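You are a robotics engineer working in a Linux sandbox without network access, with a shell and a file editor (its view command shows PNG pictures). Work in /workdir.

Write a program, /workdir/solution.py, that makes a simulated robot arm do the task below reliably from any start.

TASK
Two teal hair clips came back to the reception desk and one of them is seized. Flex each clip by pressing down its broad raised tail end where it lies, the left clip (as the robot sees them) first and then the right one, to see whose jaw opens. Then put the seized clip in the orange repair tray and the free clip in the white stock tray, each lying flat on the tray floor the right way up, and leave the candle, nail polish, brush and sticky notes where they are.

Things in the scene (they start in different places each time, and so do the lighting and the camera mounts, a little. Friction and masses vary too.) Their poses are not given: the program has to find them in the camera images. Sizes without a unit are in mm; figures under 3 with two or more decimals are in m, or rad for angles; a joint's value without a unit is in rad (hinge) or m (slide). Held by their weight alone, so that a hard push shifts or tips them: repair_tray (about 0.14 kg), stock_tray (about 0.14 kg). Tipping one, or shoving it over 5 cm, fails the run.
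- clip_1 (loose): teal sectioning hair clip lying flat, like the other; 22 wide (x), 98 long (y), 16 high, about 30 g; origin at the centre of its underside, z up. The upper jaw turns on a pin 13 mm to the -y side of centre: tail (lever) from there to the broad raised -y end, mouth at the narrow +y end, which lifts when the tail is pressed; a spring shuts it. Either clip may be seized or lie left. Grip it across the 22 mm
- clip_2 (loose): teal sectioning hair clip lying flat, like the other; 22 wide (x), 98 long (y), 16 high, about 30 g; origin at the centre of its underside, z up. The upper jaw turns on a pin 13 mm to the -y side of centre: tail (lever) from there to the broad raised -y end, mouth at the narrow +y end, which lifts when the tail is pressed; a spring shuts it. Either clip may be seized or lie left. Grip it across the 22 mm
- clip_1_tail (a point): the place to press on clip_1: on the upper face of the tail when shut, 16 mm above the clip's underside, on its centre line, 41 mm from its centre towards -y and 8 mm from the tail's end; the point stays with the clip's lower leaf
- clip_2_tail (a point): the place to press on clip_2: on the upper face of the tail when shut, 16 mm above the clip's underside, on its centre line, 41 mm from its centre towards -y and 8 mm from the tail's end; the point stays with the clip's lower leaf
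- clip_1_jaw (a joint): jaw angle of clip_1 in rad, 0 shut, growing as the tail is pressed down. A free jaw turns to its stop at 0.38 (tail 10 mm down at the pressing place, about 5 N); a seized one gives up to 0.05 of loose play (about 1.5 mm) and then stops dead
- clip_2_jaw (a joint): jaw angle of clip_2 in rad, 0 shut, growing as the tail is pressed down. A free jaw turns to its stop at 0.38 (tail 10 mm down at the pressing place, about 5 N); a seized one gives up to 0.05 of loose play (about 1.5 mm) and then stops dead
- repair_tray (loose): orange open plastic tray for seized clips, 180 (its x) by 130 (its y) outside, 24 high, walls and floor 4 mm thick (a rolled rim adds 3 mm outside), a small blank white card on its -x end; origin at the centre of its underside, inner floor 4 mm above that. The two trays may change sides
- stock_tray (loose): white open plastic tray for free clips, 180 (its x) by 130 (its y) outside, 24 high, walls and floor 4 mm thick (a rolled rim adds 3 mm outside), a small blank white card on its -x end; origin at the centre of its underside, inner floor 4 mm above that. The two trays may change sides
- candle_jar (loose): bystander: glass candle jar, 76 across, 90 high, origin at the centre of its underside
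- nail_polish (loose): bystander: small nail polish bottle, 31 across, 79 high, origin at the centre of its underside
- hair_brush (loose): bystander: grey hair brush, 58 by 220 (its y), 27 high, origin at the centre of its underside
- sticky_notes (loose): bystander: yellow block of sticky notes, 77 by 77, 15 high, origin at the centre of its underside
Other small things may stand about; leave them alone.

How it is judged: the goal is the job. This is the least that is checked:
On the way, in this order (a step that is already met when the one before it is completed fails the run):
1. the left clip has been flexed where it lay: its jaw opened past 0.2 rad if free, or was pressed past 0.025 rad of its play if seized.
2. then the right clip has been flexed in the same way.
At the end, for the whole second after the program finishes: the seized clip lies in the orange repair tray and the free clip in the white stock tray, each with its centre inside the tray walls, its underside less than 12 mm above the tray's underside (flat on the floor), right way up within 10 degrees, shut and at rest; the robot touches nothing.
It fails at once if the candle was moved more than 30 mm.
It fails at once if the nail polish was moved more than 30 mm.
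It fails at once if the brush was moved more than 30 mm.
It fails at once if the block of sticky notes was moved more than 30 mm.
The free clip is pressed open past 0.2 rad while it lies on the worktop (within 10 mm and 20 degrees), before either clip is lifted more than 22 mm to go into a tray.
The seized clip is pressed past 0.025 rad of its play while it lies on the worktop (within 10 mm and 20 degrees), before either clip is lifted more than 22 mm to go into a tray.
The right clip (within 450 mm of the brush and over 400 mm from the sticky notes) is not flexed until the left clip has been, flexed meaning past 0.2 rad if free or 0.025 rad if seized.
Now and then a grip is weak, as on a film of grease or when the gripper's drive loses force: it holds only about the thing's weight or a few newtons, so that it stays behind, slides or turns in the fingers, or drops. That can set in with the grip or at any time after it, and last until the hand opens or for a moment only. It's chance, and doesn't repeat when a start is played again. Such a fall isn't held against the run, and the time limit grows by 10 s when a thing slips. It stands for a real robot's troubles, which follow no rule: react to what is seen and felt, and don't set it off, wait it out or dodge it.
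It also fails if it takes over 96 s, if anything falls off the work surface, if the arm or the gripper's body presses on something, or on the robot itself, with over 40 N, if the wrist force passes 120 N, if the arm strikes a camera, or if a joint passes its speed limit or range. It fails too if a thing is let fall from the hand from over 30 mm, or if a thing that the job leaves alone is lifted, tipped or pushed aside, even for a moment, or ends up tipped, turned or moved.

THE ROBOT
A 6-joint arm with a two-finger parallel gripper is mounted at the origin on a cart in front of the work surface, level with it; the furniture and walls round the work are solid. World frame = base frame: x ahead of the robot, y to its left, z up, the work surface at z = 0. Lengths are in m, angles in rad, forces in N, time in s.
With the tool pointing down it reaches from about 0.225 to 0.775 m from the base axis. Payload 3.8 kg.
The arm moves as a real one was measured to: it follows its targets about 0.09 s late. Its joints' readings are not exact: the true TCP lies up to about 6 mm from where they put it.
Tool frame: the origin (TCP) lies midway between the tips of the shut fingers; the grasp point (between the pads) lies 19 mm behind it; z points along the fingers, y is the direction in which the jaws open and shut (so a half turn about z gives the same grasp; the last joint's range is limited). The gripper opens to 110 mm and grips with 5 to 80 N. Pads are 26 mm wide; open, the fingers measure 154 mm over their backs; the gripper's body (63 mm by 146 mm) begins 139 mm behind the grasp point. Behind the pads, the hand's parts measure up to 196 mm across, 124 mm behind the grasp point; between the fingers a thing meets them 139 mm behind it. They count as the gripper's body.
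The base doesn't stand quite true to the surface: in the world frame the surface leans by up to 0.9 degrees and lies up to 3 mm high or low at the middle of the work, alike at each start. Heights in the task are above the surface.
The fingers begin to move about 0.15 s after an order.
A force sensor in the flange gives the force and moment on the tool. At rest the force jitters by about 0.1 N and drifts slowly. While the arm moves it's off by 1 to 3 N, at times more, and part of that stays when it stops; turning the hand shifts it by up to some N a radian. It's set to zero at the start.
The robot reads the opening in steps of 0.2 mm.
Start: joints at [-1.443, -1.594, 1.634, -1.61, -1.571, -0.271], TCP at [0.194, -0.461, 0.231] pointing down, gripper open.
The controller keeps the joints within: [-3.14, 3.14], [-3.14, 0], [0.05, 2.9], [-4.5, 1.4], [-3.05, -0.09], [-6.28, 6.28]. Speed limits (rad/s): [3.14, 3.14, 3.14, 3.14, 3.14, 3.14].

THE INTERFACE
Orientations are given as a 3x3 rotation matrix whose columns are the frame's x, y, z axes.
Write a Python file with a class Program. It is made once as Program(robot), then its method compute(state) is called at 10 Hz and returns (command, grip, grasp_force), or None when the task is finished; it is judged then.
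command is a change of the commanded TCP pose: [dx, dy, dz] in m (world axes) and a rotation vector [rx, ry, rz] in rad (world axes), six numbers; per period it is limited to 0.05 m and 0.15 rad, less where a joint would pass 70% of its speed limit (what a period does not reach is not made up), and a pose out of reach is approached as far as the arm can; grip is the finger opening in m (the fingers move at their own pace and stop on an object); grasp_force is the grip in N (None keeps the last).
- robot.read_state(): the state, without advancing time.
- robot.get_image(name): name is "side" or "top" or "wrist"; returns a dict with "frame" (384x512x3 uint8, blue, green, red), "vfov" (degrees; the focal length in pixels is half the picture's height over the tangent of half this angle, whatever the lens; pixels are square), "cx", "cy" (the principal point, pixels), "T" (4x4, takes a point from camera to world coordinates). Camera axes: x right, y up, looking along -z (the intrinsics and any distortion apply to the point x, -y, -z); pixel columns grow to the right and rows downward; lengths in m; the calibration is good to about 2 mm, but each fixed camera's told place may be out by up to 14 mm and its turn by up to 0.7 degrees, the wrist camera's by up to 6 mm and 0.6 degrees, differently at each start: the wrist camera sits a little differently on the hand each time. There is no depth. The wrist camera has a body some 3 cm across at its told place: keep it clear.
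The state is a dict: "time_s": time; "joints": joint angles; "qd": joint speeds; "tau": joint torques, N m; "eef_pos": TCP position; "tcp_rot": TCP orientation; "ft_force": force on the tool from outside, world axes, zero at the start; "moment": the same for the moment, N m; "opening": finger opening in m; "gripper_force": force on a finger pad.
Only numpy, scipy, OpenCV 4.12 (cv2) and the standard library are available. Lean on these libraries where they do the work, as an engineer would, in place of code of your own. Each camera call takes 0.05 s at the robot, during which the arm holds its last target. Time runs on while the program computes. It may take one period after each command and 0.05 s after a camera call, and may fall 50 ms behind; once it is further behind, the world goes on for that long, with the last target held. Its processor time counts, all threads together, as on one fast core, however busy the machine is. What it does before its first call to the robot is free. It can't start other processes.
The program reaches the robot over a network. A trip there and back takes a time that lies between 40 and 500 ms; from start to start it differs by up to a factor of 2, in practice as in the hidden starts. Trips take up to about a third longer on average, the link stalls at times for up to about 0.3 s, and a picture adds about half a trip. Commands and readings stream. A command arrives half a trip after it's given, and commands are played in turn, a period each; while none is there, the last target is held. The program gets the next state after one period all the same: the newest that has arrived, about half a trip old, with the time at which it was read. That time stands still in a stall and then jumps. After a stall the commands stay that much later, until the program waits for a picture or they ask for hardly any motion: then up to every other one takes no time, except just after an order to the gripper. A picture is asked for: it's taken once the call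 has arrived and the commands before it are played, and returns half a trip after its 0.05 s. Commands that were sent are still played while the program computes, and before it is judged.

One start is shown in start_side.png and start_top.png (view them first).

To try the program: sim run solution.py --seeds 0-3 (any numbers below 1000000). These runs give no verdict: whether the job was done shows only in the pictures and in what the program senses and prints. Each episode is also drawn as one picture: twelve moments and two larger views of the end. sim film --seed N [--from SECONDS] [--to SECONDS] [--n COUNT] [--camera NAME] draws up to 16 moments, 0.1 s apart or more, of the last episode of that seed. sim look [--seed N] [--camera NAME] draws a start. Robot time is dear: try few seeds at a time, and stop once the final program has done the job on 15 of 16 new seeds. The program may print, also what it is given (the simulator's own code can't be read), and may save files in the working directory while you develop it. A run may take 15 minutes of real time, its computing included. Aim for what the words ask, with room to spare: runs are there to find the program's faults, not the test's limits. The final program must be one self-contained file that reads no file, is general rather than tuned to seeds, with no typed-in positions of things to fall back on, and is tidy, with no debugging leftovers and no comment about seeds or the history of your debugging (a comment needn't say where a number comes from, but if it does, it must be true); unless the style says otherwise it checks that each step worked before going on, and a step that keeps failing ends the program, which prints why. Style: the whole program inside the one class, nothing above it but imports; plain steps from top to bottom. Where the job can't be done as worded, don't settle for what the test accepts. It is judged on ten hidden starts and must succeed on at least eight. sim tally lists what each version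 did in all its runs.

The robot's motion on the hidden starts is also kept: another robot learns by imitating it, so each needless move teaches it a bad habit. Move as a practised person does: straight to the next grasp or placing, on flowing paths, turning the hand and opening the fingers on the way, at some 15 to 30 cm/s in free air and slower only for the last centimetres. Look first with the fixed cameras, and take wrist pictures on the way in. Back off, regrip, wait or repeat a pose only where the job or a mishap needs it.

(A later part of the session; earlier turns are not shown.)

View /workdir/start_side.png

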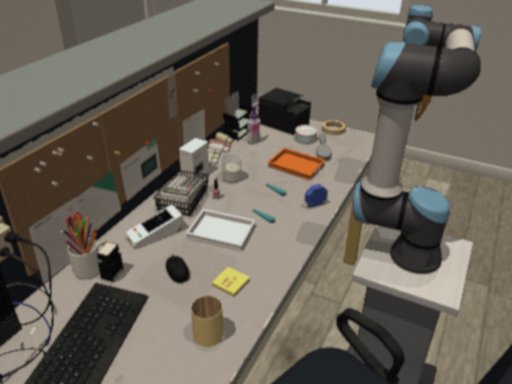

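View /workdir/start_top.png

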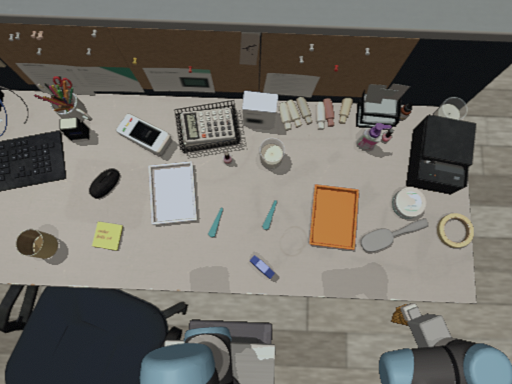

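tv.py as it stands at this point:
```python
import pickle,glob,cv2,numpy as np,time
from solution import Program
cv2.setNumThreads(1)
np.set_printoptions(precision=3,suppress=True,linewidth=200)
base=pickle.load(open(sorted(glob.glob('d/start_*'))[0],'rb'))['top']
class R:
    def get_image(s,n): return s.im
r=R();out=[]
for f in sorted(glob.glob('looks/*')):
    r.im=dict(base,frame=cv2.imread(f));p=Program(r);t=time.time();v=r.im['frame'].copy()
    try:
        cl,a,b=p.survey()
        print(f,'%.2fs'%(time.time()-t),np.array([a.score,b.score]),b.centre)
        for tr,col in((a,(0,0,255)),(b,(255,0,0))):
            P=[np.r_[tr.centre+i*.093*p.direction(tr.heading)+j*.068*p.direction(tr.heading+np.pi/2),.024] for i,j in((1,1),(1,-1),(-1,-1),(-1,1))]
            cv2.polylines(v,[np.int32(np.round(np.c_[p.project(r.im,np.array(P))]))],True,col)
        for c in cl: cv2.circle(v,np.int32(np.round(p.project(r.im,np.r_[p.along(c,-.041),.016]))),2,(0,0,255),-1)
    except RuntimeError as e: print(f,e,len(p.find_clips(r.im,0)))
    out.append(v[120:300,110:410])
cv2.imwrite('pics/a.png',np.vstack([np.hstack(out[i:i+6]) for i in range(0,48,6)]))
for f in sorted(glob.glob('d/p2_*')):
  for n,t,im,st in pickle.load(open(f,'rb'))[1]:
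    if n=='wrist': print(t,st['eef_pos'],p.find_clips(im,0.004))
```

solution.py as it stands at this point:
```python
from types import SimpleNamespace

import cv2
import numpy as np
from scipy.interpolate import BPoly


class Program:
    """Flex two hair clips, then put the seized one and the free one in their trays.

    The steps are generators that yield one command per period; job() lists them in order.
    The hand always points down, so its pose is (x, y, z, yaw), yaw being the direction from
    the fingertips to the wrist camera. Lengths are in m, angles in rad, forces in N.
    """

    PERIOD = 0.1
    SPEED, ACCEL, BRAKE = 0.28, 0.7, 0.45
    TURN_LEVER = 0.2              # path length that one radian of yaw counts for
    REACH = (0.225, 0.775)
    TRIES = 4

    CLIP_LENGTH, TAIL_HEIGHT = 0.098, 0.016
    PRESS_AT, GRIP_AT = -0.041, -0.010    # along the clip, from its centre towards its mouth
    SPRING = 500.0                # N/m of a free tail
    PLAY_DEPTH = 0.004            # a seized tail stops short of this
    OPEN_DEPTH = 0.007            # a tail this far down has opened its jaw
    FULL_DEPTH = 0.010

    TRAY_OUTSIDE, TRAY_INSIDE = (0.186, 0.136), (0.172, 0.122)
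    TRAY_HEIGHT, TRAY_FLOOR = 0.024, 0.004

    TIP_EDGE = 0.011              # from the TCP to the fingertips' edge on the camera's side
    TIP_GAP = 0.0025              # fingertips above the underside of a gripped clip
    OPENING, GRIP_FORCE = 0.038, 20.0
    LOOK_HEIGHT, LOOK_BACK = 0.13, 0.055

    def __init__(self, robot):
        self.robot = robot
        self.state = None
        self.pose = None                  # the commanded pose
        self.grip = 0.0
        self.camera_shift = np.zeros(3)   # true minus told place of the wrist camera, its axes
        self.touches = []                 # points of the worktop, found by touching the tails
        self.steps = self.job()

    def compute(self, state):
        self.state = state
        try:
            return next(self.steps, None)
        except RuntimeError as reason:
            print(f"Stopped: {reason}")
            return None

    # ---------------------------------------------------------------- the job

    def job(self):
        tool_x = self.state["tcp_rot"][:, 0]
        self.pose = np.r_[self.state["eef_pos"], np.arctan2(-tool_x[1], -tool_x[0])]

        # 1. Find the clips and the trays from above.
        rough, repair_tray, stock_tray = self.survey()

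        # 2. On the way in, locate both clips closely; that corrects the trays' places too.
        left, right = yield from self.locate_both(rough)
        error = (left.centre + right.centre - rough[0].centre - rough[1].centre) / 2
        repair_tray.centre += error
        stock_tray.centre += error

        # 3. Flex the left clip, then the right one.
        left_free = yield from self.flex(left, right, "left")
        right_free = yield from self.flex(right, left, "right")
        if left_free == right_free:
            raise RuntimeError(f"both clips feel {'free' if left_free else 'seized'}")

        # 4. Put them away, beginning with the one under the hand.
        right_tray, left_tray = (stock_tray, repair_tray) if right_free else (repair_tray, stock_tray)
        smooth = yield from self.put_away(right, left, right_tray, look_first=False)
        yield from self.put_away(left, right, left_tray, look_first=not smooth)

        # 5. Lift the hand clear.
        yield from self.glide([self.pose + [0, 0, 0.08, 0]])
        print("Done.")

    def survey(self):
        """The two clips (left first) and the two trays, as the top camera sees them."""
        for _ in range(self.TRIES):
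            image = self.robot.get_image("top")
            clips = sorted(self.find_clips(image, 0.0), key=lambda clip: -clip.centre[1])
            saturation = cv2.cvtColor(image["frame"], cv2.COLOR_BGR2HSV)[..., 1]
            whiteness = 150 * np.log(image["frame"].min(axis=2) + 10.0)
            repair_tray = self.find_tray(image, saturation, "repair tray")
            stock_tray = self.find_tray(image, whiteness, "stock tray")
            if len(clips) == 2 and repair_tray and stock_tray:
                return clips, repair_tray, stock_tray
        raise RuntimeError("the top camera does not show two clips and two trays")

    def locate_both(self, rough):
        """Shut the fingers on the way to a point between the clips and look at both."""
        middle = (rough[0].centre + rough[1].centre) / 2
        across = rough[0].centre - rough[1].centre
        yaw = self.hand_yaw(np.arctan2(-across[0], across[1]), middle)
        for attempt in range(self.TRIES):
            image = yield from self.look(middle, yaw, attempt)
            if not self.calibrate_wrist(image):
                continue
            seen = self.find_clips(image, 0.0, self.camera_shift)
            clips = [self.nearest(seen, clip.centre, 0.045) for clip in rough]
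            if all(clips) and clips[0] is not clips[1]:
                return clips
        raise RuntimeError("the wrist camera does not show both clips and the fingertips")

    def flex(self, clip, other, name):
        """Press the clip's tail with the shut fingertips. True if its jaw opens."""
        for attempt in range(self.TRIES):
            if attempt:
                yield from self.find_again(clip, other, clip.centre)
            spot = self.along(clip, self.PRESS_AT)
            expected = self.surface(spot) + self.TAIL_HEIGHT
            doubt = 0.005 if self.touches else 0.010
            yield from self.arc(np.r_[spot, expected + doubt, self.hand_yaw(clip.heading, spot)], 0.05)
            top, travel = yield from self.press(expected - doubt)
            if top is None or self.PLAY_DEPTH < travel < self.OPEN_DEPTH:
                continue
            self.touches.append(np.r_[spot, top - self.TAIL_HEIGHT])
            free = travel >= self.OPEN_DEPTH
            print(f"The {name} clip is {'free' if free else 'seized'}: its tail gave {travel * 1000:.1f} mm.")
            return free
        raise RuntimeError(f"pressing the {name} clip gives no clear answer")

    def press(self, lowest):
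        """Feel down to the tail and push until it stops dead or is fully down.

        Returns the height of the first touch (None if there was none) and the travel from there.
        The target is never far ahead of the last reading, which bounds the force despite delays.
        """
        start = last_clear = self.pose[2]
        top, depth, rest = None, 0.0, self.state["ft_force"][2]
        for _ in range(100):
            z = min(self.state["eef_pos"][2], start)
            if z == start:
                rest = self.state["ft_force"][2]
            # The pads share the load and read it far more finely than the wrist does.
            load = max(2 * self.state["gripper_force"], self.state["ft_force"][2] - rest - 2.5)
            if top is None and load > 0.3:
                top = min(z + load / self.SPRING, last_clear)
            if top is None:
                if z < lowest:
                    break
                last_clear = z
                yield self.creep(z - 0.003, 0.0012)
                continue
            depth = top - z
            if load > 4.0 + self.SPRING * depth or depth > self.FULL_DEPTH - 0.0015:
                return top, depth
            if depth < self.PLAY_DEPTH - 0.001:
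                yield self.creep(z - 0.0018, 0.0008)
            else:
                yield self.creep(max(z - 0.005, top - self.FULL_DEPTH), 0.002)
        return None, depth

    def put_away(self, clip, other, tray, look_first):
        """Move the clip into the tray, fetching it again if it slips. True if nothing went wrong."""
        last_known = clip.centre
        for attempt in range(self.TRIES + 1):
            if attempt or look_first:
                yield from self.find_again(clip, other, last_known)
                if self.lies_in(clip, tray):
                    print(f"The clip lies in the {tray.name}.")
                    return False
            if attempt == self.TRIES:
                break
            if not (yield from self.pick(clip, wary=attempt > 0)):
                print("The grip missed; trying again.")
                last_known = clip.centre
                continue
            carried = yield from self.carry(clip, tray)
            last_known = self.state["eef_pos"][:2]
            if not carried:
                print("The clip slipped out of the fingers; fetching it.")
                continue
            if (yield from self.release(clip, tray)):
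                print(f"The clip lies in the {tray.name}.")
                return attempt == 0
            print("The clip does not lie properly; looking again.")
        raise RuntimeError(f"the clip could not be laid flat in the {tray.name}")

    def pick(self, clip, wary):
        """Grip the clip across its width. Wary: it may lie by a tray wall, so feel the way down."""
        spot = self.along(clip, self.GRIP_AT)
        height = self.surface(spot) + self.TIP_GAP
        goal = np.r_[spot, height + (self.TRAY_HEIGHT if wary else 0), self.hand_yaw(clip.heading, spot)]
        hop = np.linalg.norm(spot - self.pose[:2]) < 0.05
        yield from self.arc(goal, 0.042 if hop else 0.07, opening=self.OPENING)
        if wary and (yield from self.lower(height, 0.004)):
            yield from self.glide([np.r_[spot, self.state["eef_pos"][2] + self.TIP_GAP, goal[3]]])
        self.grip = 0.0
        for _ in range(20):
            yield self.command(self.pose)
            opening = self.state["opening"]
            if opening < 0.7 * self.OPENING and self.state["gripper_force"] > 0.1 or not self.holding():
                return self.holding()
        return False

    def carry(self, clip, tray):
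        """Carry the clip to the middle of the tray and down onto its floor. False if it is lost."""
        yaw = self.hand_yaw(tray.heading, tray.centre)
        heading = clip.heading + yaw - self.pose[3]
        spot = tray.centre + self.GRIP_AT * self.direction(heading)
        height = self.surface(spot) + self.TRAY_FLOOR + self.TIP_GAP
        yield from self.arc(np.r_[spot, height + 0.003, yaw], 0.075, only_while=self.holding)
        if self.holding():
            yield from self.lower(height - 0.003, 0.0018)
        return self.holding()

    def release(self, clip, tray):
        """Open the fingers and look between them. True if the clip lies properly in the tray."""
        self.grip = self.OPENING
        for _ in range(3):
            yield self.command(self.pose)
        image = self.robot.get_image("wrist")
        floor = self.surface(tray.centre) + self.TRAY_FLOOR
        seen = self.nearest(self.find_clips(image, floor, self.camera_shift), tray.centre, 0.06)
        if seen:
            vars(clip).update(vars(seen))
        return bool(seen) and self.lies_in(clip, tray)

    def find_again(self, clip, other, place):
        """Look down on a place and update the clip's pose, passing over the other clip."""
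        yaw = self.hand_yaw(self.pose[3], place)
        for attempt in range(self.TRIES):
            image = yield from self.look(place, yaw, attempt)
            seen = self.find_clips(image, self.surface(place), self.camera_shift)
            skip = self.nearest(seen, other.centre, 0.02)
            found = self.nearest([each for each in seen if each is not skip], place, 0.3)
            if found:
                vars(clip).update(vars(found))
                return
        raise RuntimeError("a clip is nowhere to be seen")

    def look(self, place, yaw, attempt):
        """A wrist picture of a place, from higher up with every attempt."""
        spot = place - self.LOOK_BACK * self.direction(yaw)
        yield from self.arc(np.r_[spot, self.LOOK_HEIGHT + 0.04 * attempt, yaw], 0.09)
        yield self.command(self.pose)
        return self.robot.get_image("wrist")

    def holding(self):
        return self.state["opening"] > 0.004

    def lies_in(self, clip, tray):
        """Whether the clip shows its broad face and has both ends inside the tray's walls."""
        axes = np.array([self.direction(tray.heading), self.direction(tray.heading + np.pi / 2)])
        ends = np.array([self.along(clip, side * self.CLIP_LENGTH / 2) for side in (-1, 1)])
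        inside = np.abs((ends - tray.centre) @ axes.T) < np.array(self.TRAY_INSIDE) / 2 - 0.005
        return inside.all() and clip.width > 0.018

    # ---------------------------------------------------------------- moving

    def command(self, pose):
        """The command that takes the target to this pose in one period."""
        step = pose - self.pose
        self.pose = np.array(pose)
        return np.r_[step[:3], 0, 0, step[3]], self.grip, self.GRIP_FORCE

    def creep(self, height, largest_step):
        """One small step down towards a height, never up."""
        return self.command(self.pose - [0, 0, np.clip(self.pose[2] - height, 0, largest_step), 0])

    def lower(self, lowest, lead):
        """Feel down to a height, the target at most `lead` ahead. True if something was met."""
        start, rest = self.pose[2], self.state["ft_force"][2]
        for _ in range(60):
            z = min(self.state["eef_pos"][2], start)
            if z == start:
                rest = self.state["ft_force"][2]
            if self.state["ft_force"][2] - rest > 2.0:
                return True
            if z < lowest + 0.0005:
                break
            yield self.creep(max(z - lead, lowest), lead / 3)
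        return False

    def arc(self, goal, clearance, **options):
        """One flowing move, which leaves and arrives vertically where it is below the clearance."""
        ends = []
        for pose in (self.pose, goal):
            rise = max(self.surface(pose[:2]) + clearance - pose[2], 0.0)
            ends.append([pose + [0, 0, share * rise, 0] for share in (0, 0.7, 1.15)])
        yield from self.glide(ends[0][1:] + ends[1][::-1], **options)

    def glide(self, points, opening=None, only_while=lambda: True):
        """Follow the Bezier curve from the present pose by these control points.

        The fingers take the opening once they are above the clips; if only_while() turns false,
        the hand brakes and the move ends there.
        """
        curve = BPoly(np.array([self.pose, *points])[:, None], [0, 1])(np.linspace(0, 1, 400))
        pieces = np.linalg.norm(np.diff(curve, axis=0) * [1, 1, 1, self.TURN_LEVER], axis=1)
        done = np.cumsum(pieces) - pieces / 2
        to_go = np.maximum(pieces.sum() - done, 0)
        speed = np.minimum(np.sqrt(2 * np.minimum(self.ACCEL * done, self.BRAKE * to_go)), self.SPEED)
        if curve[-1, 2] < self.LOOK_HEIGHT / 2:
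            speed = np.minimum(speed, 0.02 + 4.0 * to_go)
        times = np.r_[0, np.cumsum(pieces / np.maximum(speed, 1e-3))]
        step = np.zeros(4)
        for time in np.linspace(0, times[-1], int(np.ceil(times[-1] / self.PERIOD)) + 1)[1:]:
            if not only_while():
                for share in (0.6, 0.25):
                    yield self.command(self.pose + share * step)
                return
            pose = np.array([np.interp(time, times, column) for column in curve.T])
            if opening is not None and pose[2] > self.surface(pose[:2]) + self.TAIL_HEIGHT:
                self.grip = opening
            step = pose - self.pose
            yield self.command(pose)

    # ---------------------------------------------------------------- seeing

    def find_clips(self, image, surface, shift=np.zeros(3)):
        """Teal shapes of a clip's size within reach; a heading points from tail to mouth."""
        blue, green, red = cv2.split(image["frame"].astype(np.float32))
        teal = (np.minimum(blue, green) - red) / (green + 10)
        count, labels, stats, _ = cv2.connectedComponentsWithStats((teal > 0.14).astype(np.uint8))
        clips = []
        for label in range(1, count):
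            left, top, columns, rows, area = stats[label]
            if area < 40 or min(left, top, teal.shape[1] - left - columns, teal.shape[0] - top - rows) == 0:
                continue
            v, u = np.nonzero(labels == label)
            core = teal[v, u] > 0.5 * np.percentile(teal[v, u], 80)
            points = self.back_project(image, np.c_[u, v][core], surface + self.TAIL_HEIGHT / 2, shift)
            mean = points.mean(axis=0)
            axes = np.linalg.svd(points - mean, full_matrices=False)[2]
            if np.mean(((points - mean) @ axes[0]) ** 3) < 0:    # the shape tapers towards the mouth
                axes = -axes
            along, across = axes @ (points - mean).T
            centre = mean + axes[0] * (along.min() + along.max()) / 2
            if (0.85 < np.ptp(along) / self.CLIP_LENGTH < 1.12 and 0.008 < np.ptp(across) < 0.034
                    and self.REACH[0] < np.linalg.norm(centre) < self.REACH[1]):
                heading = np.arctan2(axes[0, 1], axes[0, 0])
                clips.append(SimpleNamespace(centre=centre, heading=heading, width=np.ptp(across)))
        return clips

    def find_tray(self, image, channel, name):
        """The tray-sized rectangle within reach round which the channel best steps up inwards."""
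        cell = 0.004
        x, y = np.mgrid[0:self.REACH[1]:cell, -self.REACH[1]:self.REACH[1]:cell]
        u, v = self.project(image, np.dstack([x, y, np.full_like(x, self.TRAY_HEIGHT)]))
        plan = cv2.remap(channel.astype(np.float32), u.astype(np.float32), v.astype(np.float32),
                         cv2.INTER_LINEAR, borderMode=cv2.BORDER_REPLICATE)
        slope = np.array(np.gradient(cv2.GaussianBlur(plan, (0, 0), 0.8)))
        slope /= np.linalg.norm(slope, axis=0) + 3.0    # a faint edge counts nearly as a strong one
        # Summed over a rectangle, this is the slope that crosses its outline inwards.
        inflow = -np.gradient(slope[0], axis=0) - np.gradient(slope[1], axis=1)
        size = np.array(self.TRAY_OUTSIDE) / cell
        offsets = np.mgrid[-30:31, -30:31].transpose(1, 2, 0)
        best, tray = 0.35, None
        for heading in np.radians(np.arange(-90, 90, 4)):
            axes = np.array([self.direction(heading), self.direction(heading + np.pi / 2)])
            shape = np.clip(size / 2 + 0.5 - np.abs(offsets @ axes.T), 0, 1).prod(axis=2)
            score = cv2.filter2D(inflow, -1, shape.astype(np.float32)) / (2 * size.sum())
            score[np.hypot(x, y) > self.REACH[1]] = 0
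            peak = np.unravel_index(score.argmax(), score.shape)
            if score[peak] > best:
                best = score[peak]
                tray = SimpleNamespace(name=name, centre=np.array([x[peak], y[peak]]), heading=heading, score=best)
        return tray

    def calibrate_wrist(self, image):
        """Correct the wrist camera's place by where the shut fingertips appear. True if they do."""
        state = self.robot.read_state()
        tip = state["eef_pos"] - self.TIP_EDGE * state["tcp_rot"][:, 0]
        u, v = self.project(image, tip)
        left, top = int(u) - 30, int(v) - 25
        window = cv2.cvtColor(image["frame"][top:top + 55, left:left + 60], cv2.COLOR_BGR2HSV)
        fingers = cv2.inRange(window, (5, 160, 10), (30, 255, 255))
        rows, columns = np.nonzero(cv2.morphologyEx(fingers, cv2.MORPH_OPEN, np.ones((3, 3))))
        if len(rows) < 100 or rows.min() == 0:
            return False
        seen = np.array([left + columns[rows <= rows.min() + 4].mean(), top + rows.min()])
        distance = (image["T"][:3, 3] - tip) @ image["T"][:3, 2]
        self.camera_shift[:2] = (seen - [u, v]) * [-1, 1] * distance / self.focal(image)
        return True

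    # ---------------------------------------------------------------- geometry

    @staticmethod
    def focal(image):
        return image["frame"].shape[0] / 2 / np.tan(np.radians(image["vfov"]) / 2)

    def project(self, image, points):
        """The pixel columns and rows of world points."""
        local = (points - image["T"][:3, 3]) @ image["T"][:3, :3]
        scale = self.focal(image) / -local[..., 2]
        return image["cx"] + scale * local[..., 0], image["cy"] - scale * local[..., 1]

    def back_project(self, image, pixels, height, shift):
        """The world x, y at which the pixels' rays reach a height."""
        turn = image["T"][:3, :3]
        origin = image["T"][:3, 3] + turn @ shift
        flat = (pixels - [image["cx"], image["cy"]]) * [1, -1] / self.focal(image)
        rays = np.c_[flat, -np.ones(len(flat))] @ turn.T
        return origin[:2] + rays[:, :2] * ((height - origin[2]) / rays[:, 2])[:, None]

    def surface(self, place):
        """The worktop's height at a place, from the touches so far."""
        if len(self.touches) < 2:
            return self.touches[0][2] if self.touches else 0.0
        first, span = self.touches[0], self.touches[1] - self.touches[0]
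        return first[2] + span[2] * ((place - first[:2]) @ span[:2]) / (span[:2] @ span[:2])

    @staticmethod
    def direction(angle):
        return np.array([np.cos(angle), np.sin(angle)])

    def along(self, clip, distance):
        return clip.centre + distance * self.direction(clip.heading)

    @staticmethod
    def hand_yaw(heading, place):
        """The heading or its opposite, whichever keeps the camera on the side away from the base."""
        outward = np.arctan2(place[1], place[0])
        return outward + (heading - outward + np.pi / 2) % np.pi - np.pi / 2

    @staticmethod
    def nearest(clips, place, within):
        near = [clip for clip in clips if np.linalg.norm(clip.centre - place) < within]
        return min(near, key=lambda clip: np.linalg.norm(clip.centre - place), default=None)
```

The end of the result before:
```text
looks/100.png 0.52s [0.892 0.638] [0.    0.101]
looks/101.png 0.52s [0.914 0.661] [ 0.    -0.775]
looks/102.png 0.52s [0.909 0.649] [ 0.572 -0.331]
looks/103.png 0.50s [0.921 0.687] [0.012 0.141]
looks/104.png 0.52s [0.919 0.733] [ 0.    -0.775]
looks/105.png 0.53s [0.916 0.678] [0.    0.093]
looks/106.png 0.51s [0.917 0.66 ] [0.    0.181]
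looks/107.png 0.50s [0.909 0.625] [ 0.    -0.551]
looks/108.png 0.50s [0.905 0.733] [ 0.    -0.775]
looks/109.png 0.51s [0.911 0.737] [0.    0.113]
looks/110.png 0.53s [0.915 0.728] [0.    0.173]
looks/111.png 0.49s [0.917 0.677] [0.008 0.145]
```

```bash
cd /workdir; python3 - <<'E'
s=open('solution.py').read()
s=s.replace("cell = 0.004","cell = 0.005").replace("x, y = np.mgrid[0:self.REACH[1]:cell, -self.REACH[1]:self.REACH[1]:cell]","near, far = self.REACH\n        x, y = np.mgrid[near:far:cell, -far:far:cell]")
s=s.replace("np.mgrid[-30:31, -30:31]","np.mgrid[-24:25, -24:25]").replace("np.arange(-90, 90, 4)","np.arange(-90, 90, 5)")
s=s.replace("""            score = cv2.filter2D(inflow, -1, shape.astype(np.float32)) / (2 * size.sum())
            score[np.hypot(x, y) > self.REACH[1]] = 0
""","""            score = cv2.filter2D(inflow, -1, shape.astype(np.float32), borderType=cv2.BORDER_CONSTANT)
            score *= within_reach / (2 * size.sum())
""").replace("        best, tray = 0.35","        within_reach = np.hypot(x, y) < far\n        best, tray = 0.35").replace("(0, 0), 0.8)","(0, 0), 0.5)")
s=s.replace("""            if score[peak] > best:""","""            self.dbg = np.maximum(score, getattr(self,'dbg',0)) if name[0]=='s' else 0
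            if score[peak] > best:""")
open('solution.py','w').write(s)
E
sed -i 's/,b.centre)/,b.centre, "next %.2f"%(p.dbg*(np.hypot(*(np.mgrid[.225:.775:.005,-.775:.775:.005]-b.centre[:,None,None]))>.025)).max())/' tv.py; python3 tv.py | head -48;  sed -i '/self.dbg/d' solution.py
```

View /workdir/pics/a.png

```text
looks/100.png 0.22s [0.889 0.487] [ 0.555 -0.3  ] next 0.40
looks/101.png 0.24s [0.93  0.561] [0.485 0.17 ] next 0.40
looks/102.png 0.25s [0.898 0.601] [ 0.575 -0.33 ] next 0.40
looks/103.png 0.23s [0.892 0.466] [ 0.575 -0.315] next 0.39
looks/104.png 0.23s [0.906 0.568] [ 0.57 -0.32] next 0.41
looks/105.png 0.19s [0.892 0.498] [0.53 0.17] next 0.43
looks/106.png 0.20s [0.937 0.551] [ 0.5 -0.3] next 0.51
looks/107.png 0.22s [0.91  0.577] [0.54  0.165] next 0.42
looks/108.png 0.24s [0.904 0.571] [ 0.49  -0.335] next 0.36
looks/109.png 0.24s [0.905 0.562] [ 0.495 -0.315] next 0.42
looks/110.png 0.22s [0.918 0.628] [0.505 0.175] next 0.47
looks/111.png 0.22s [0.911 0.551] [0.55 0.17] next 0.42
looks/112.png 0.22s [0.898 0.597] [ 0.55 -0.31] next 0.40
looks/113.png 0.23s [0.905 0.553] [0.59  0.185] next 0.40
looks/114.png 0.22s [0.927 0.428] [ 0.34  -0.365] next 0.41
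looks/115.png 0.24s [0.922 0.469] [0.55  0.165] next 0.41
looks/116.png 0.24s [0.869 0.475] [0.53 0.2 ] next 0.37
looks/117.png 0.21s [0.905 0.657] [ 0.575 -0.315] next 0.41
looks/118.png 0.24s [0.923 0.509] [0.58 0.17] next 0.42
looks/119.png 0.22s [0.907 0.578] [0.49  0.205] next 0.45
looks/120.png 0.24s [0.888 0.426] [0.555 0.185] next 0.39
looks/121.png 0.22s [0.917 0.681] [0.545 0.185] next 0.46
looks/122.png 0.21s [0.889 0.599] [ 0.59 -0.32] next 0.41
looks/123.png 0.20s [0.93  0.538] [ 0.575 -0.31 ] next 0.41
looks/124.png 0.22s [0.909 0.608] [0.525 0.16 ] next 0.50
looks/125.png 0.22s [0.899 0.551] [0.53  0.175] next 0.41
looks/126.png 0.22s [0.881 0.499] [0.585 0.21 ] next 0.41
looks/127.png 0.22s [0.93  0.639] [ 0.56  -0.325] next 0.39
looks/128.png 0.22s [0.898 0.515] [0.55  0.205] next 0.43
looks/129.png 0.22s [0.867 0.549] [0.495 0.185] next 0.43
looks/130.png 0.22s [0.918 0.52 ] [0.515 0.195] next 0.41
looks/131.png 0.24s [0.899 0.557] [0.61  0.165] next 0.42
looks/132.png 0.23s [0.93  0.598] [0.545 0.215] next 0.47
looks/133.png 0.24s [0.907 0.557] [ 0.54 -0.33] next 0.46
looks/134.png 0.22s [0.901 0.615] [ 0.45 -0.32] next 0.45
looks/135.png 0.22s [0.908 0.577] [0.615 0.175] next 0.44
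looks/136.png 0.22s [0.898 0.517] [0.595 0.19 ] next 0.40
looks/137.png 0.24s [0.9   0.511] [0.585 0.19 ] next 0.37
looks/138.png 0.21s [0.904 0.616] [ 0.5  -0.31] next 0.41
looks/139.png 0.25s [0.895 0.52 ] [ 0.52 -0.32] next 0.41
looks/140.png 0.22s [0.931 0.578] [ 0.56  -0.285] next 0.43
looks/141.png 0.22s [0.911 0.576] [0.52  0.185] next 0.44
looks/142.png 0.22s [0.912 0.576] [0.58  0.195] next 0.39
looks/143.png 0.23s [0.9   0.589] [ 0.52  -0.335] next 0.43
looks/144.png 0.23s [0.908 0.509] [ 0.545 -0.31 ] next 0.39
looks/145.png 0.25s [0.9   0.522] [0.625 0.175] next 0.41
looks/146.png 0.23s [0.918 0.564] [0.53  0.185] next 0.41
looks/147.png 0.21s [0.905 0.546] [ 0.595 -0.315] next 0.37
```

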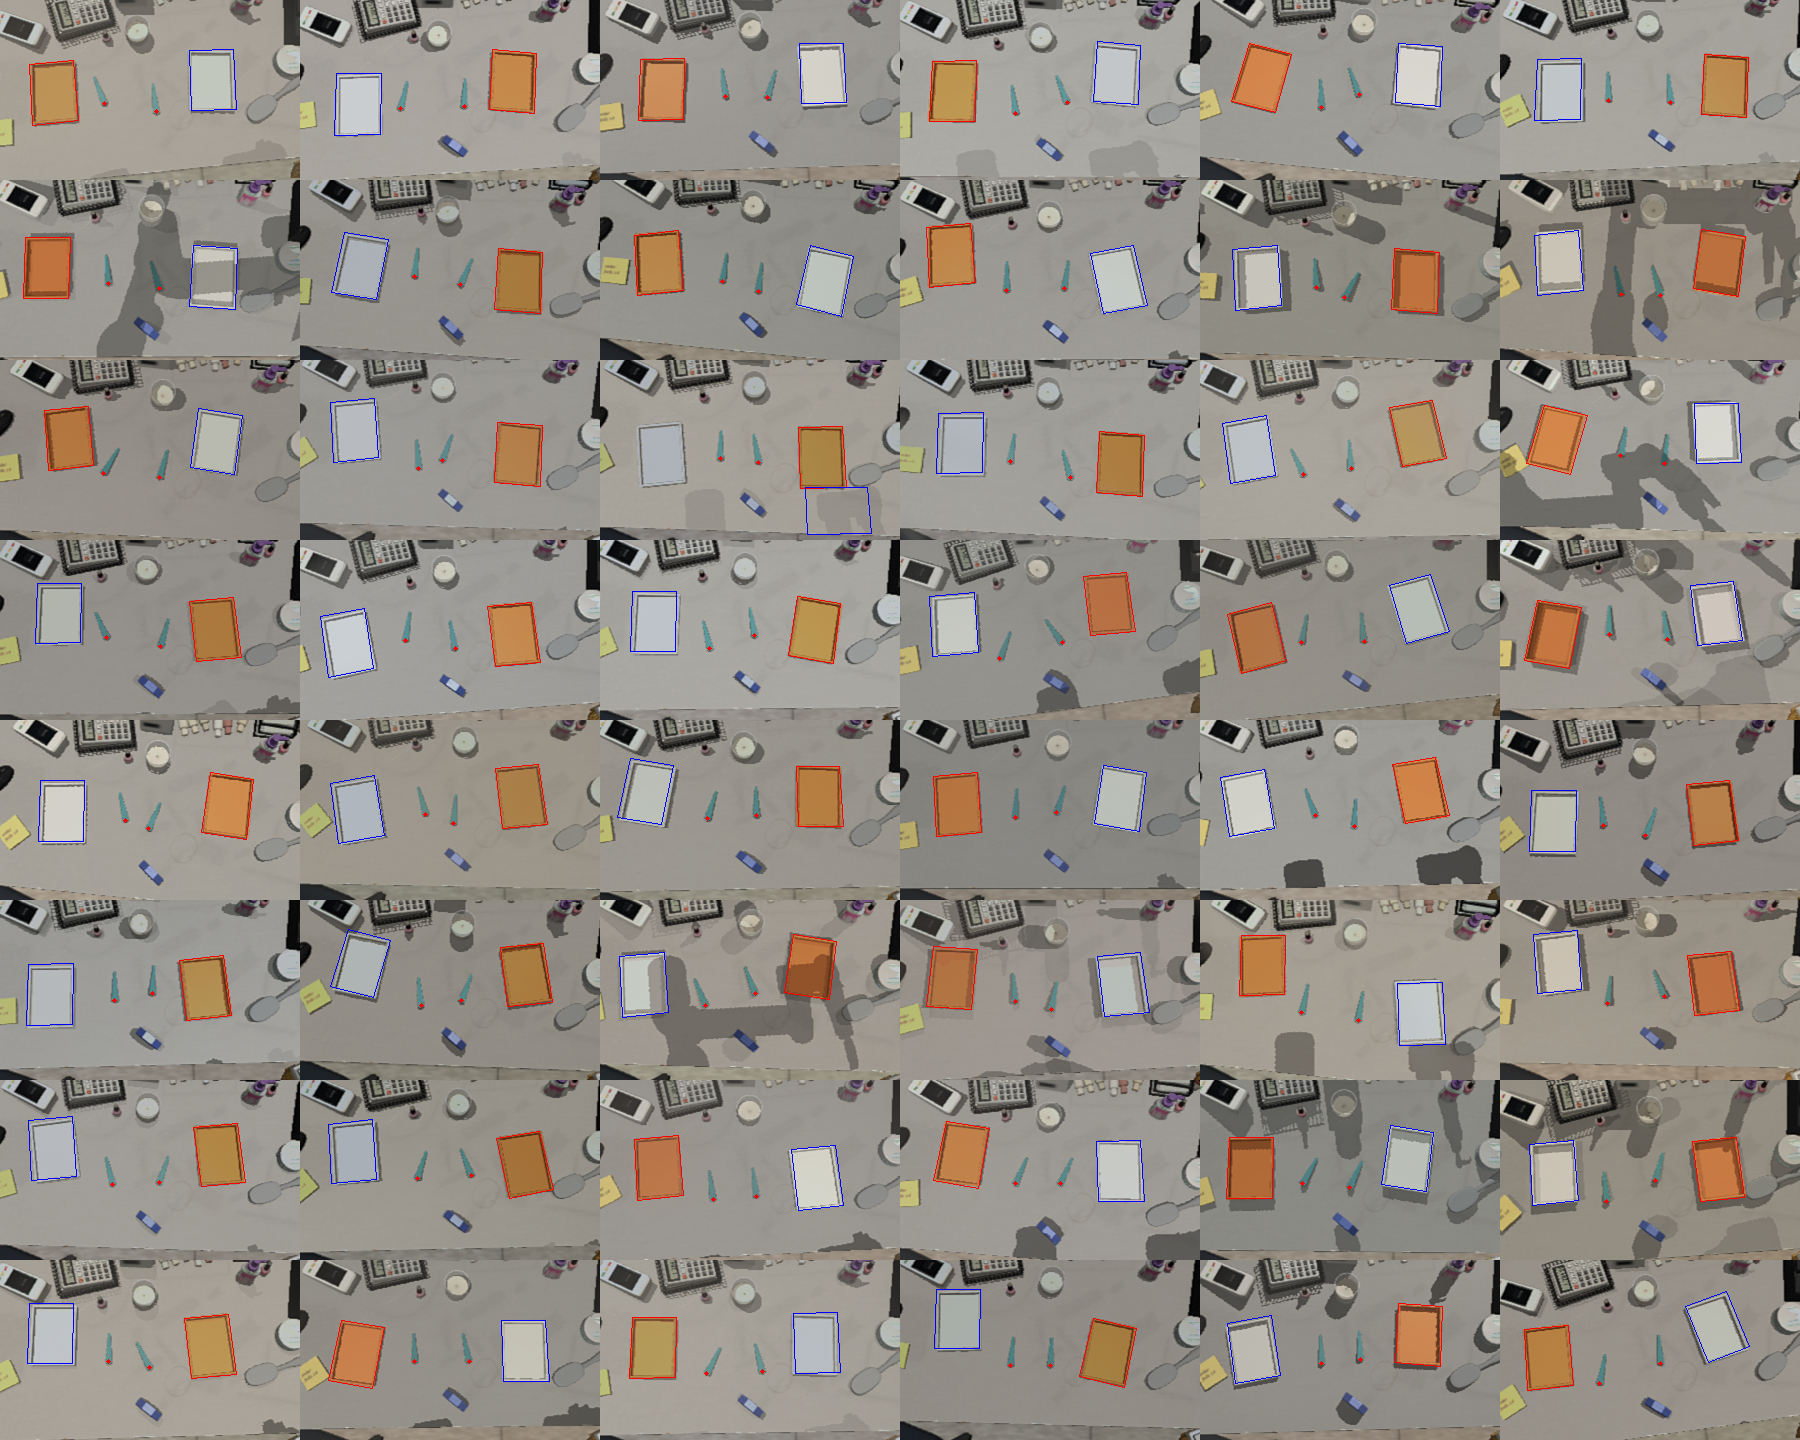

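```bash
cd /workdir; python3 - <<'E'
s=open('solution.py').read()
a=s.index("    def find_tray"); b=s.index("    def calibrate_wrist")
s=s[:a]+'''    def find_tray(self, image, channel, name):
        """The tray-sized rectangle with edges along its rim and more of the channel than the desk."""
        cell, (near, far) = 0.005, self.REACH
        x, y = np.mgrid[near:far:cell, -far:far:cell]
        within_reach = np.hypot(x, y) < far
        u, v = np.float32(self.project(image, np.dstack([x, y, np.full_like(x, self.TRAY_HEIGHT)])))
        channel = np.float32(channel)
        slope = np.hypot(*np.gradient(channel))
        edges, level = (cv2.remap(each, u, v, cv2.INTER_LINEAR) for each in (slope / (slope + 4), channel))
        raised = np.clip((level - np.median(level[within_reach]) - 5) / 10, 0, 1)
        offsets = cell * np.mgrid[-26:27, -26:27].transpose(1, 2, 0)
        best, tray = 0.7, None
        for heading in np.radians(np.arange(-90, 90, 6)):
            axes = np.array([self.direction(heading), self.direction(heading + np.pi / 2)])
            outside = (np.abs(offsets @ axes.T) - np.array(self.TRAY_OUTSIDE) / 2).max(axis=2)
            floor, rim, around = (band / band.sum() for band in (
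                outside < -0.018, np.abs(outside + 0.004) < 0.007, np.abs(outside - 0.012) < 0.007))
            score = within_reach * sum(cv2.filter2D(plan, -1, kernel, borderType=cv2.BORDER_CONSTANT)
                                       for plan, kernel in ((edges, rim - floor), (raised, (rim + floor) / 2 - around)))
            peak = np.unravel_index(score.argmax(), score.shape)
            self.dbg = np.maximum(score, getattr(self,'dbg',0)) if name[0]=='s' else 0
            if score[peak] > best:
                best = score[peak]
                tray = SimpleNamespace(name=name, centre=np.array([x[peak], y[peak]]), heading=heading, score=best)
        return tray

'''+s[b:]
s=s.replace("best, tray = 0.7","best, tray = 0.3")
open('solution.py','w').write(s)
E
sed -i 's/>.025))/>.05))/' tv.py; python3 tv.py | head -48;  sed -i '/self.dbg/d' solution.py
```

View /workdir/pics/a.png

```text
looks/100.png 0.43s [1.522 1.337] [ 0.55  -0.295] next 0.64
looks/101.png 0.38s [1.627 1.363] [0.48  0.165] next 0.70
looks/102.png 0.40s [1.512 1.443] [ 0.565 -0.33 ] next 0.71
looks/103.png 0.40s [1.541 1.424] [ 0.57  -0.305] next 0.68
looks/104.png 0.40s [1.536 1.529] [ 0.565 -0.315] next 0.74
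looks/105.png 0.40s [1.62 1.4 ] [0.52 0.16] next 0.72
looks/106.png 0.37s [1.506 0.869] [ 0.5 -0.3] next 0.53
looks/107.png 0.35s [1.561 1.437] [0.535 0.16 ] next 0.66
looks/108.png 0.38s [1.567 1.563] [ 0.485 -0.335] next 0.74
looks/109.png 0.37s [1.566 1.516] [ 0.49 -0.31] next 0.72
looks/110.png 0.39s [1.466 1.321] [0.505 0.17 ] next 0.65
looks/111.png 0.40s [1.43  1.378] [0.555 0.17 ] next 0.60
looks/112.png 0.38s [1.539 1.467] [ 0.545 -0.315] next 0.71
looks/113.png 0.44s [1.571 1.405] [0.585 0.175] next 0.70
looks/114.png 0.40s [1.631 1.369] [0.515 0.165] next 0.67
looks/115.png 0.42s [1.562 1.328] [0.54  0.155] next 0.64
looks/116.png 0.40s [1.558 1.457] [0.53  0.195] next 0.72
looks/117.png 0.41s [1.509 1.404] [ 0.575 -0.31 ] next 0.64
looks/118.png 0.39s [1.545 1.325] [0.57  0.165] next 0.72
looks/119.png 0.38s [1.583 1.503] [0.485 0.2  ] next 0.70
looks/120.png 0.41s [1.625 1.369] [0.545 0.175] next 0.72
looks/121.png 0.43s [1.482 1.461] [0.545 0.18 ] next 0.75
looks/122.png 0.41s [1.548 1.519] [ 0.585 -0.315] next 0.73
looks/123.png 0.41s [1.433 1.313] [ 0.57 -0.31] next 0.66
looks/124.png 0.42s [1.56  1.433] [0.515 0.155] next 0.69
looks/125.png 0.40s [1.511 1.437] [0.525 0.17 ] next 0.68
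looks/126.png 0.42s [1.522 1.416] [0.58 0.2 ] next 0.70
looks/127.png 0.41s [1.53  1.544] [ 0.555 -0.32 ] next 0.74
looks/128.png 0.39s [1.571 1.512] [0.55 0.2 ] next 0.73
looks/129.png 0.34s [1.564 1.432] [0.49 0.18] next 0.67
looks/130.png 0.39s [1.61  1.344] [0.505 0.19 ] next 0.66
looks/131.png 0.40s [1.607 1.455] [0.6  0.16] next 0.70
looks/132.png 0.39s [1.413 1.088] [0.545 0.215] next 0.63
looks/133.png 0.41s [1.396 1.295] [ 0.535 -0.325] next 0.61
looks/134.png 0.40s [1.559 1.479] [ 0.455 -0.315] next 0.68
looks/135.png 0.40s [1.551 1.312] [0.61 0.17] next 0.63
looks/136.png 0.41s [1.548 1.391] [0.59  0.185] next 0.68
looks/137.png 0.41s [1.58  1.442] [0.58  0.185] next 0.73
looks/138.png 0.42s [1.466 1.534] [ 0.5   -0.305] next 0.74
looks/139.png 0.41s [1.482 1.432] [ 0.52 -0.32] next 0.69
looks/140.png 0.39s [1.533 1.444] [ 0.555 -0.285] next 0.84
looks/141.png 0.36s [1.455 1.364] [0.52  0.185] next 0.68
looks/142.png 0.41s [1.582 1.412] [0.575 0.185] next 0.71
looks/143.png 0.41s [1.449 1.375] [ 0.52 -0.33] next 0.69
looks/144.png 0.41s [1.532 1.405] [ 0.54 -0.3 ] next 0.70
looks/145.png 0.42s [1.638 1.383] [0.62 0.17] next 0.68
looks/146.png 0.39s [1.411 1.443] [0.525 0.19 ] next 0.71
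looks/147.png 0.42s [1.623 1.462] [ 0.59 -0.31] next 0.68
```

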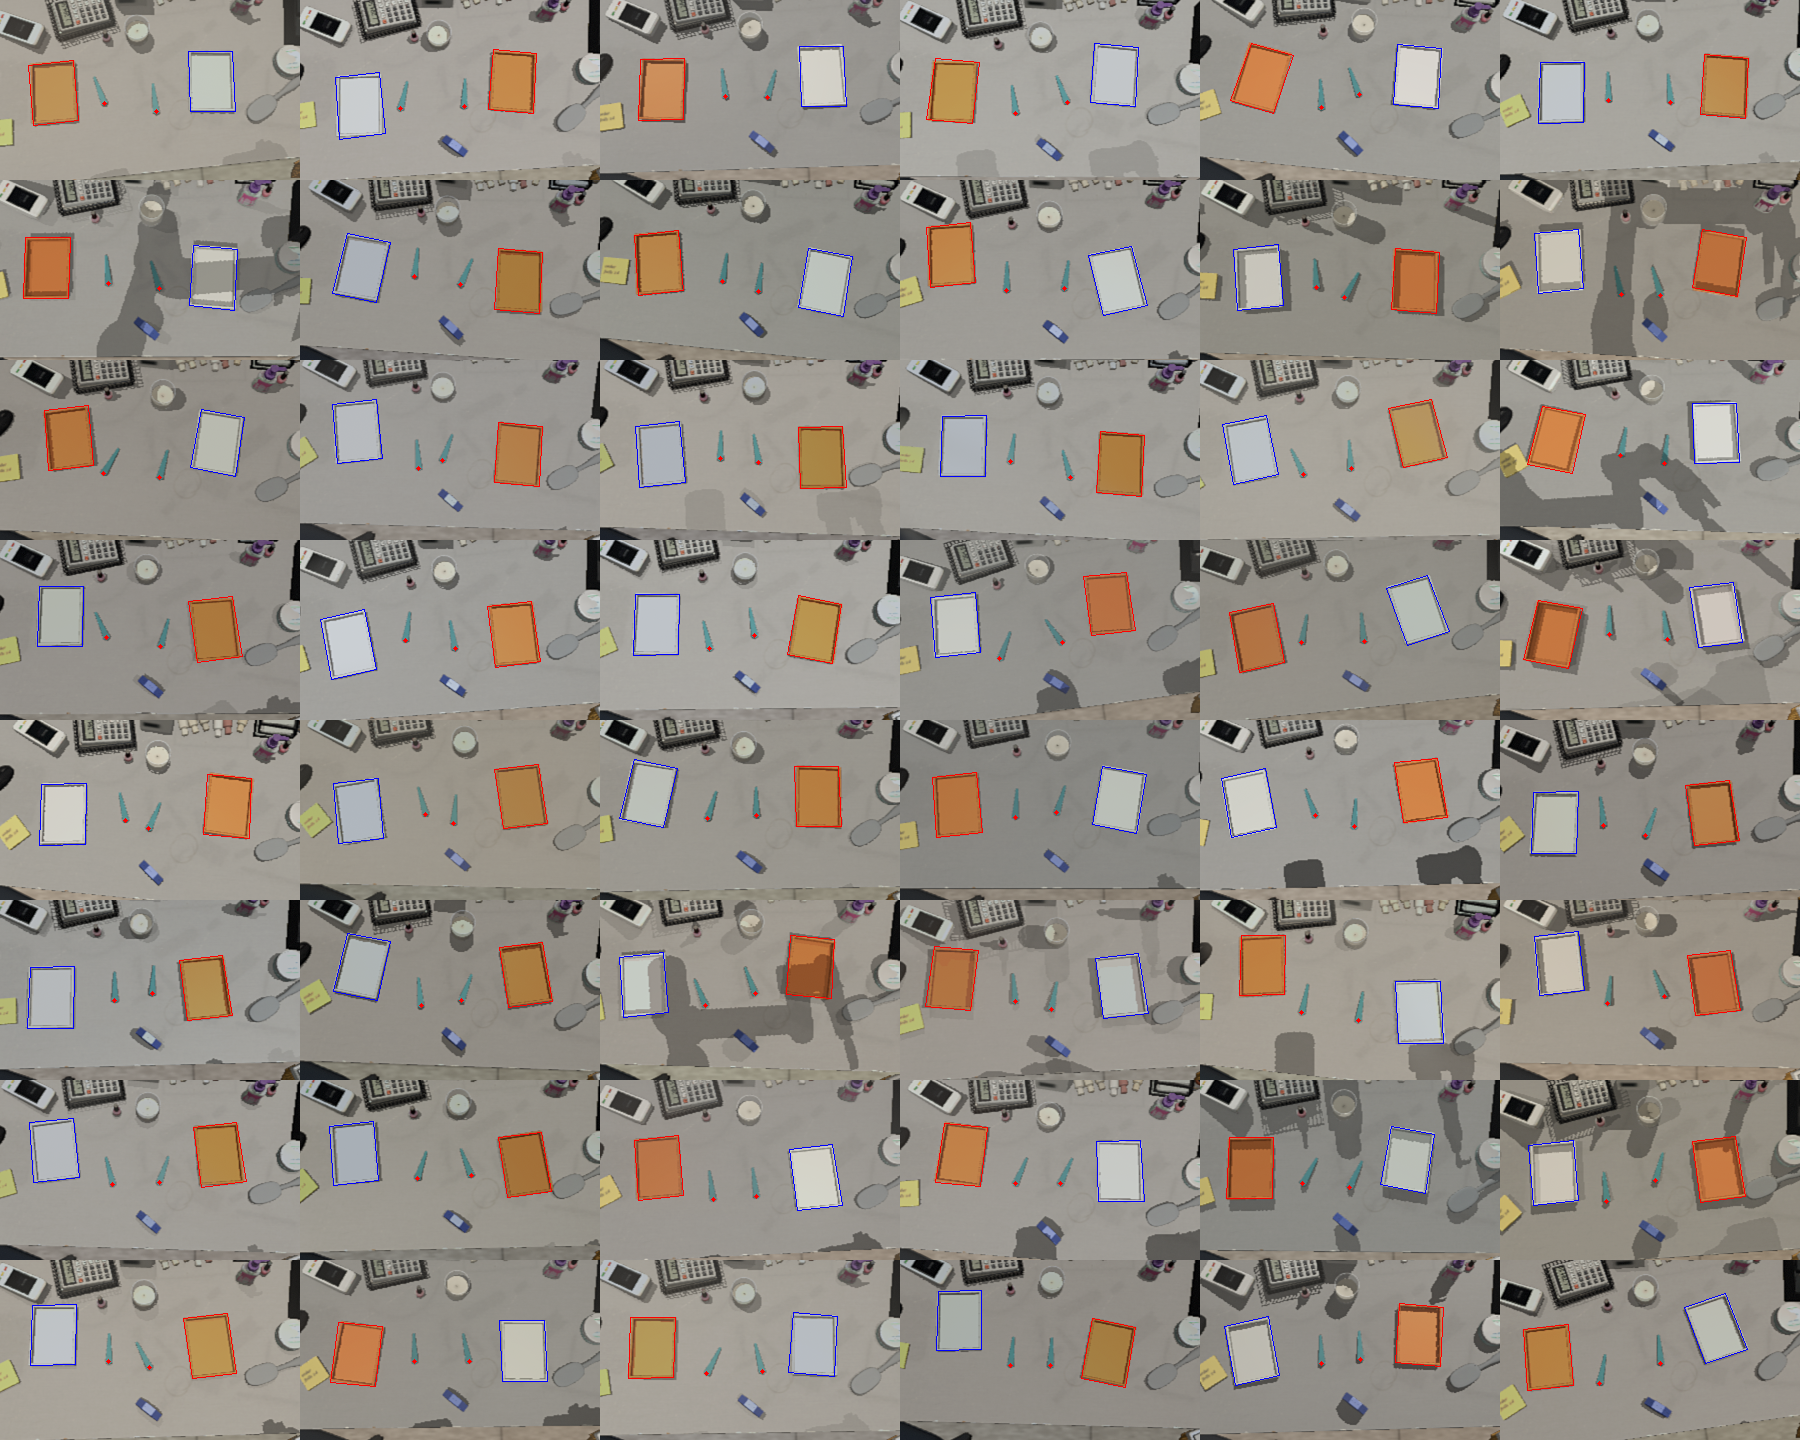

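```bash
cd /workdir; python3 - <<'E'
s=open('solution.py').read()
s=s.replace("best, tray = 0.3","best, tray = 0.55").replace(", score=best","").replace("band / band.sum()","np.float32(band / band.sum())")
s=s.replace('whiteness, "stock tray")','whiteness, "stock tray", repair_tray)').replace("def find_tray(self, image, channel, name):","def find_tray(self, image, channel, name, taken=None):")
s=s.replace("        within_reach = np.hypot(x, y) < far\n","        allowed = np.hypot(x, y) < far\n        if taken:\n            allowed &= np.hypot(x - taken.centre[0], y - taken.centre[1]) > self.TRAY_OUTSIDE[1]\n").replace("within_reach","allowed")
s=s.replace("clip.width > 0.018","clip.width > 0.017")
open('solution.py','w').write(s)
E
cat > wrap.txt <<'E'

import pickle, time
class Cam:
    def __init__(s,r,o): s.r=r; s.o=o
    def read_state(s): return s.r.read_state()
    def get_image(s,n):
        im=s.r.get_image(n); s.o.ims.append((n,s.o.state['time_s'],im)); return im
Base=Program
class Program(Base):
    def __init__(s,r):
        s.ims=[]; s.log=[]; Base.__init__(s,Cam(r,s))
    def compute(s,st):
        c=Base.compute(s,st); g=s.steps; names=[]
        while g is not None and g.gi_frame: names.append(g.__name__); g=g.gi_yieldfrom
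        s.log.append(('/'.join(names[1:]),st,s.pose.copy(),s.grip))
        if c is None:
            f='/workdir/d/r_%d.pkl'%int(time.time()*1000); print(f); pickle.dump((s.log,s.ims),open(f,'wb'))
        return s.fault(c,names,st) if c else c
    def fault(s,c,names,st): return c
    def find_clips(s,im,*a):
        r=Base.find_clips(s,im,*a); print('t=%.1f'%s.state['time_s'],[np.round([*c.centre*1e3,np.degrees(c.heading),c.width*1e3],1).tolist() for c in r]); return r
    def calibrate_wrist(s,im):
        r=Base.calibrate_wrist(s,im); print('shift',r,np.round(s.camera_shift*1e3,1)); return r
    def lower(s,lo,lead):
        r=yield from Base.lower(s,lo,lead); print('lower',r,'%.1f above lowest'%((s.state['eef_pos'][2]-lo)*1e3)); return r
    def press(s,lo):
        r=yield from Base.press(s,lo); print('press',r,s.pose[:2]); return r
    def carry(s,c,t):
        print('tray',t.name,np.round(t.centre*1e3),round(np.degrees(t.heading)),'opening',s.state['opening'],s.state['gripper_force']); return (yield from Base.carry(s,c,t))
E
cat > lg.py <<'E'
import pickle,sys,numpy as np
np.set_printoptions(precision=1,suppress=True,linewidth=200)
for t,st,p,g in pickle.load(open(sys.argv[1],'rb'))[0]:
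    print('%.2f'%st['time_s'],t,np.r_[p[:3]*1e3,np.degrees(p[3])],'z%.1f'%(st['eef_pos'][2]*1e3),'F%.1f'%st['ft_force'][2],'g%.0f o%.1f p%.1f'%(g*1e3,st['opening']*1e3,st['gripper_force']))
E
cat solution.py wrap.txt > dev.py; sim run dev.py --seeds 2-4
```

```text
seed 2: ran (22.72 s, 0.25 s of it while the program computed)
  peaks (forces smoothed over 0.04 s; joint_speed as a share of its limit): {'wrist_N': 19.32, 'joint_speed': 0.23}
  printed:
    t=0.0 [[565.0, -121.1, -0.1, 19.0], [543.4, 18.6, -3.1, 19.1]]
    shift True [-1.3  3.8  0. ]
    t=3.2 [[553.6, -124.8, 0.6, 23.3], [530.7, 14.4, -4.2, 22.4]]
    press (np.float64(0.019660274501872726), np.float64(0.009079536323229862)) [0.48982671 0.01736354]
    The left clip is free: its tail gave 9.1 mm.
    press (np.float64(0.021428782685405146), np.float64(0.0027168658542886873)) [ 0.51261898 -0.12522899]
    The right clip is seized: its tail gave 2.7 mm.
    tray repair tray [ 503. -304.] -12 opening 0.015675 22.660062187906647
    lower True 2.6 above lowest
    t=14.3 [[503.6, -304.1, -12.5, 20.1]]
    The clip lies in the repair tray.
    tray stock tray [533. 181.] 6 opening 0.020955 0.301691027416382
    lower True 4.0 above lowest
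    t=20.0 [[532.4, 180.9, 5.8, 19.7]]
    The clip lies in the stock tray.
    Done.
    /workdir/d/r_1799224425228.pkl
seed 3: ran (21.37 s, 0.25 s of it while the program computed)
  peaks (forces smoothed over 0.04 s; joint_speed as a share of its limit): {'wrist_N': 20.33, 'joint_speed': 0.36}
  printed:
    t=0.0 [[547.1, 16.7, -7.3, 17.2], [506.0, -159.5, 20.6, 19.3]]
    shift True [ 0.  -0.3  0. ]
    t=3.0 [[547.1, 29.8, -8.2, 23.7], [504.6, -149.3, 21.5, 22.1]]
    press (np.float64(0.01940163557781065), np.float64(0.00881300658119135)) [0.50655742 0.03565155]
    The left clip is free: its tail gave 8.8 mm.
    press (np.float64(0.020957788895174762), np.float64(0.002649193656072933)) [ 0.46643041 -0.16432019]
    The right clip is seized: its tail gave 2.6 mm.
    tray repair tray [ 569. -323.] 12 opening 0.01584 22.553590898692164
    lower True 5.4 above lowest
    t=12.8 [[568.6, -322.6, 11.3, 20.5]]
    The clip lies in the repair tray.
    tray stock tray [529. 182.] 6 opening 0.016005 22.379351805485896
    lower True 2.7 above lowest
    t=18.8 [[530.4, 182.0, 5.8, 20.8]]
    The clip lies in the stock tray.
    Done.
    /workdir/d/r_1799224420193.pkl
seed 4: ran (23.54 s, 0.26 s of it while the program computed)
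  peaks (forces smoothed over 0.04 s; joint_speed as a share of its limit): {'wrist_N': 19.87, 'joint_speed': 0.33}
  printed:
    t=0.0 [[541.4, -107.1, 7.0, 18.7], [498.5, -0.0, -5.6, 18.1]]
    shift True [-0.1 -2.5  0. ]
    t=3.2 [[554.0, -111.2, 8.8, 21.9], [509.1, -3.9, -4.8, 21.6]]
    press (np.float64(0.019730021527990645), np.float64(0.00853864406541828)) [ 0.46824995 -0.0004906 ]
    The left clip is free: its tail gave 8.5 mm.
    press (np.float64(0.02156044623603741), np.float64(0.003259024237303839)) [ 0.51351658 -0.11746455]
    The right clip is seized: its tail gave 3.3 mm.
    tray repair tray [532. 176.] -6 opening 0.01815 4.507073362788506
    lower True 3.9 above lowest
    t=15.0 [[533.0, 175.9, -6.1, 19.7]]
    The clip lies in the repair tray.
    tray stock tray [ 552. -294.] 6 opening 0.016005 20.575107187931962
    lower True 3.0 above lowest
    t=20.8 [[554.8, -292.9, 6.2, 19.6]]
    The clip lies in the stock tray.
    Done.
    /workdir/d/r_1799224428755.pkl
seed 2 drawn, picture: /workdir/pics/film_11_2.png
seed 3 drawn, picture: /workdir/pics/film_11_3.png
seed 4 drawn, picture: /workdir/pics/film_11_4.png
3 run
```

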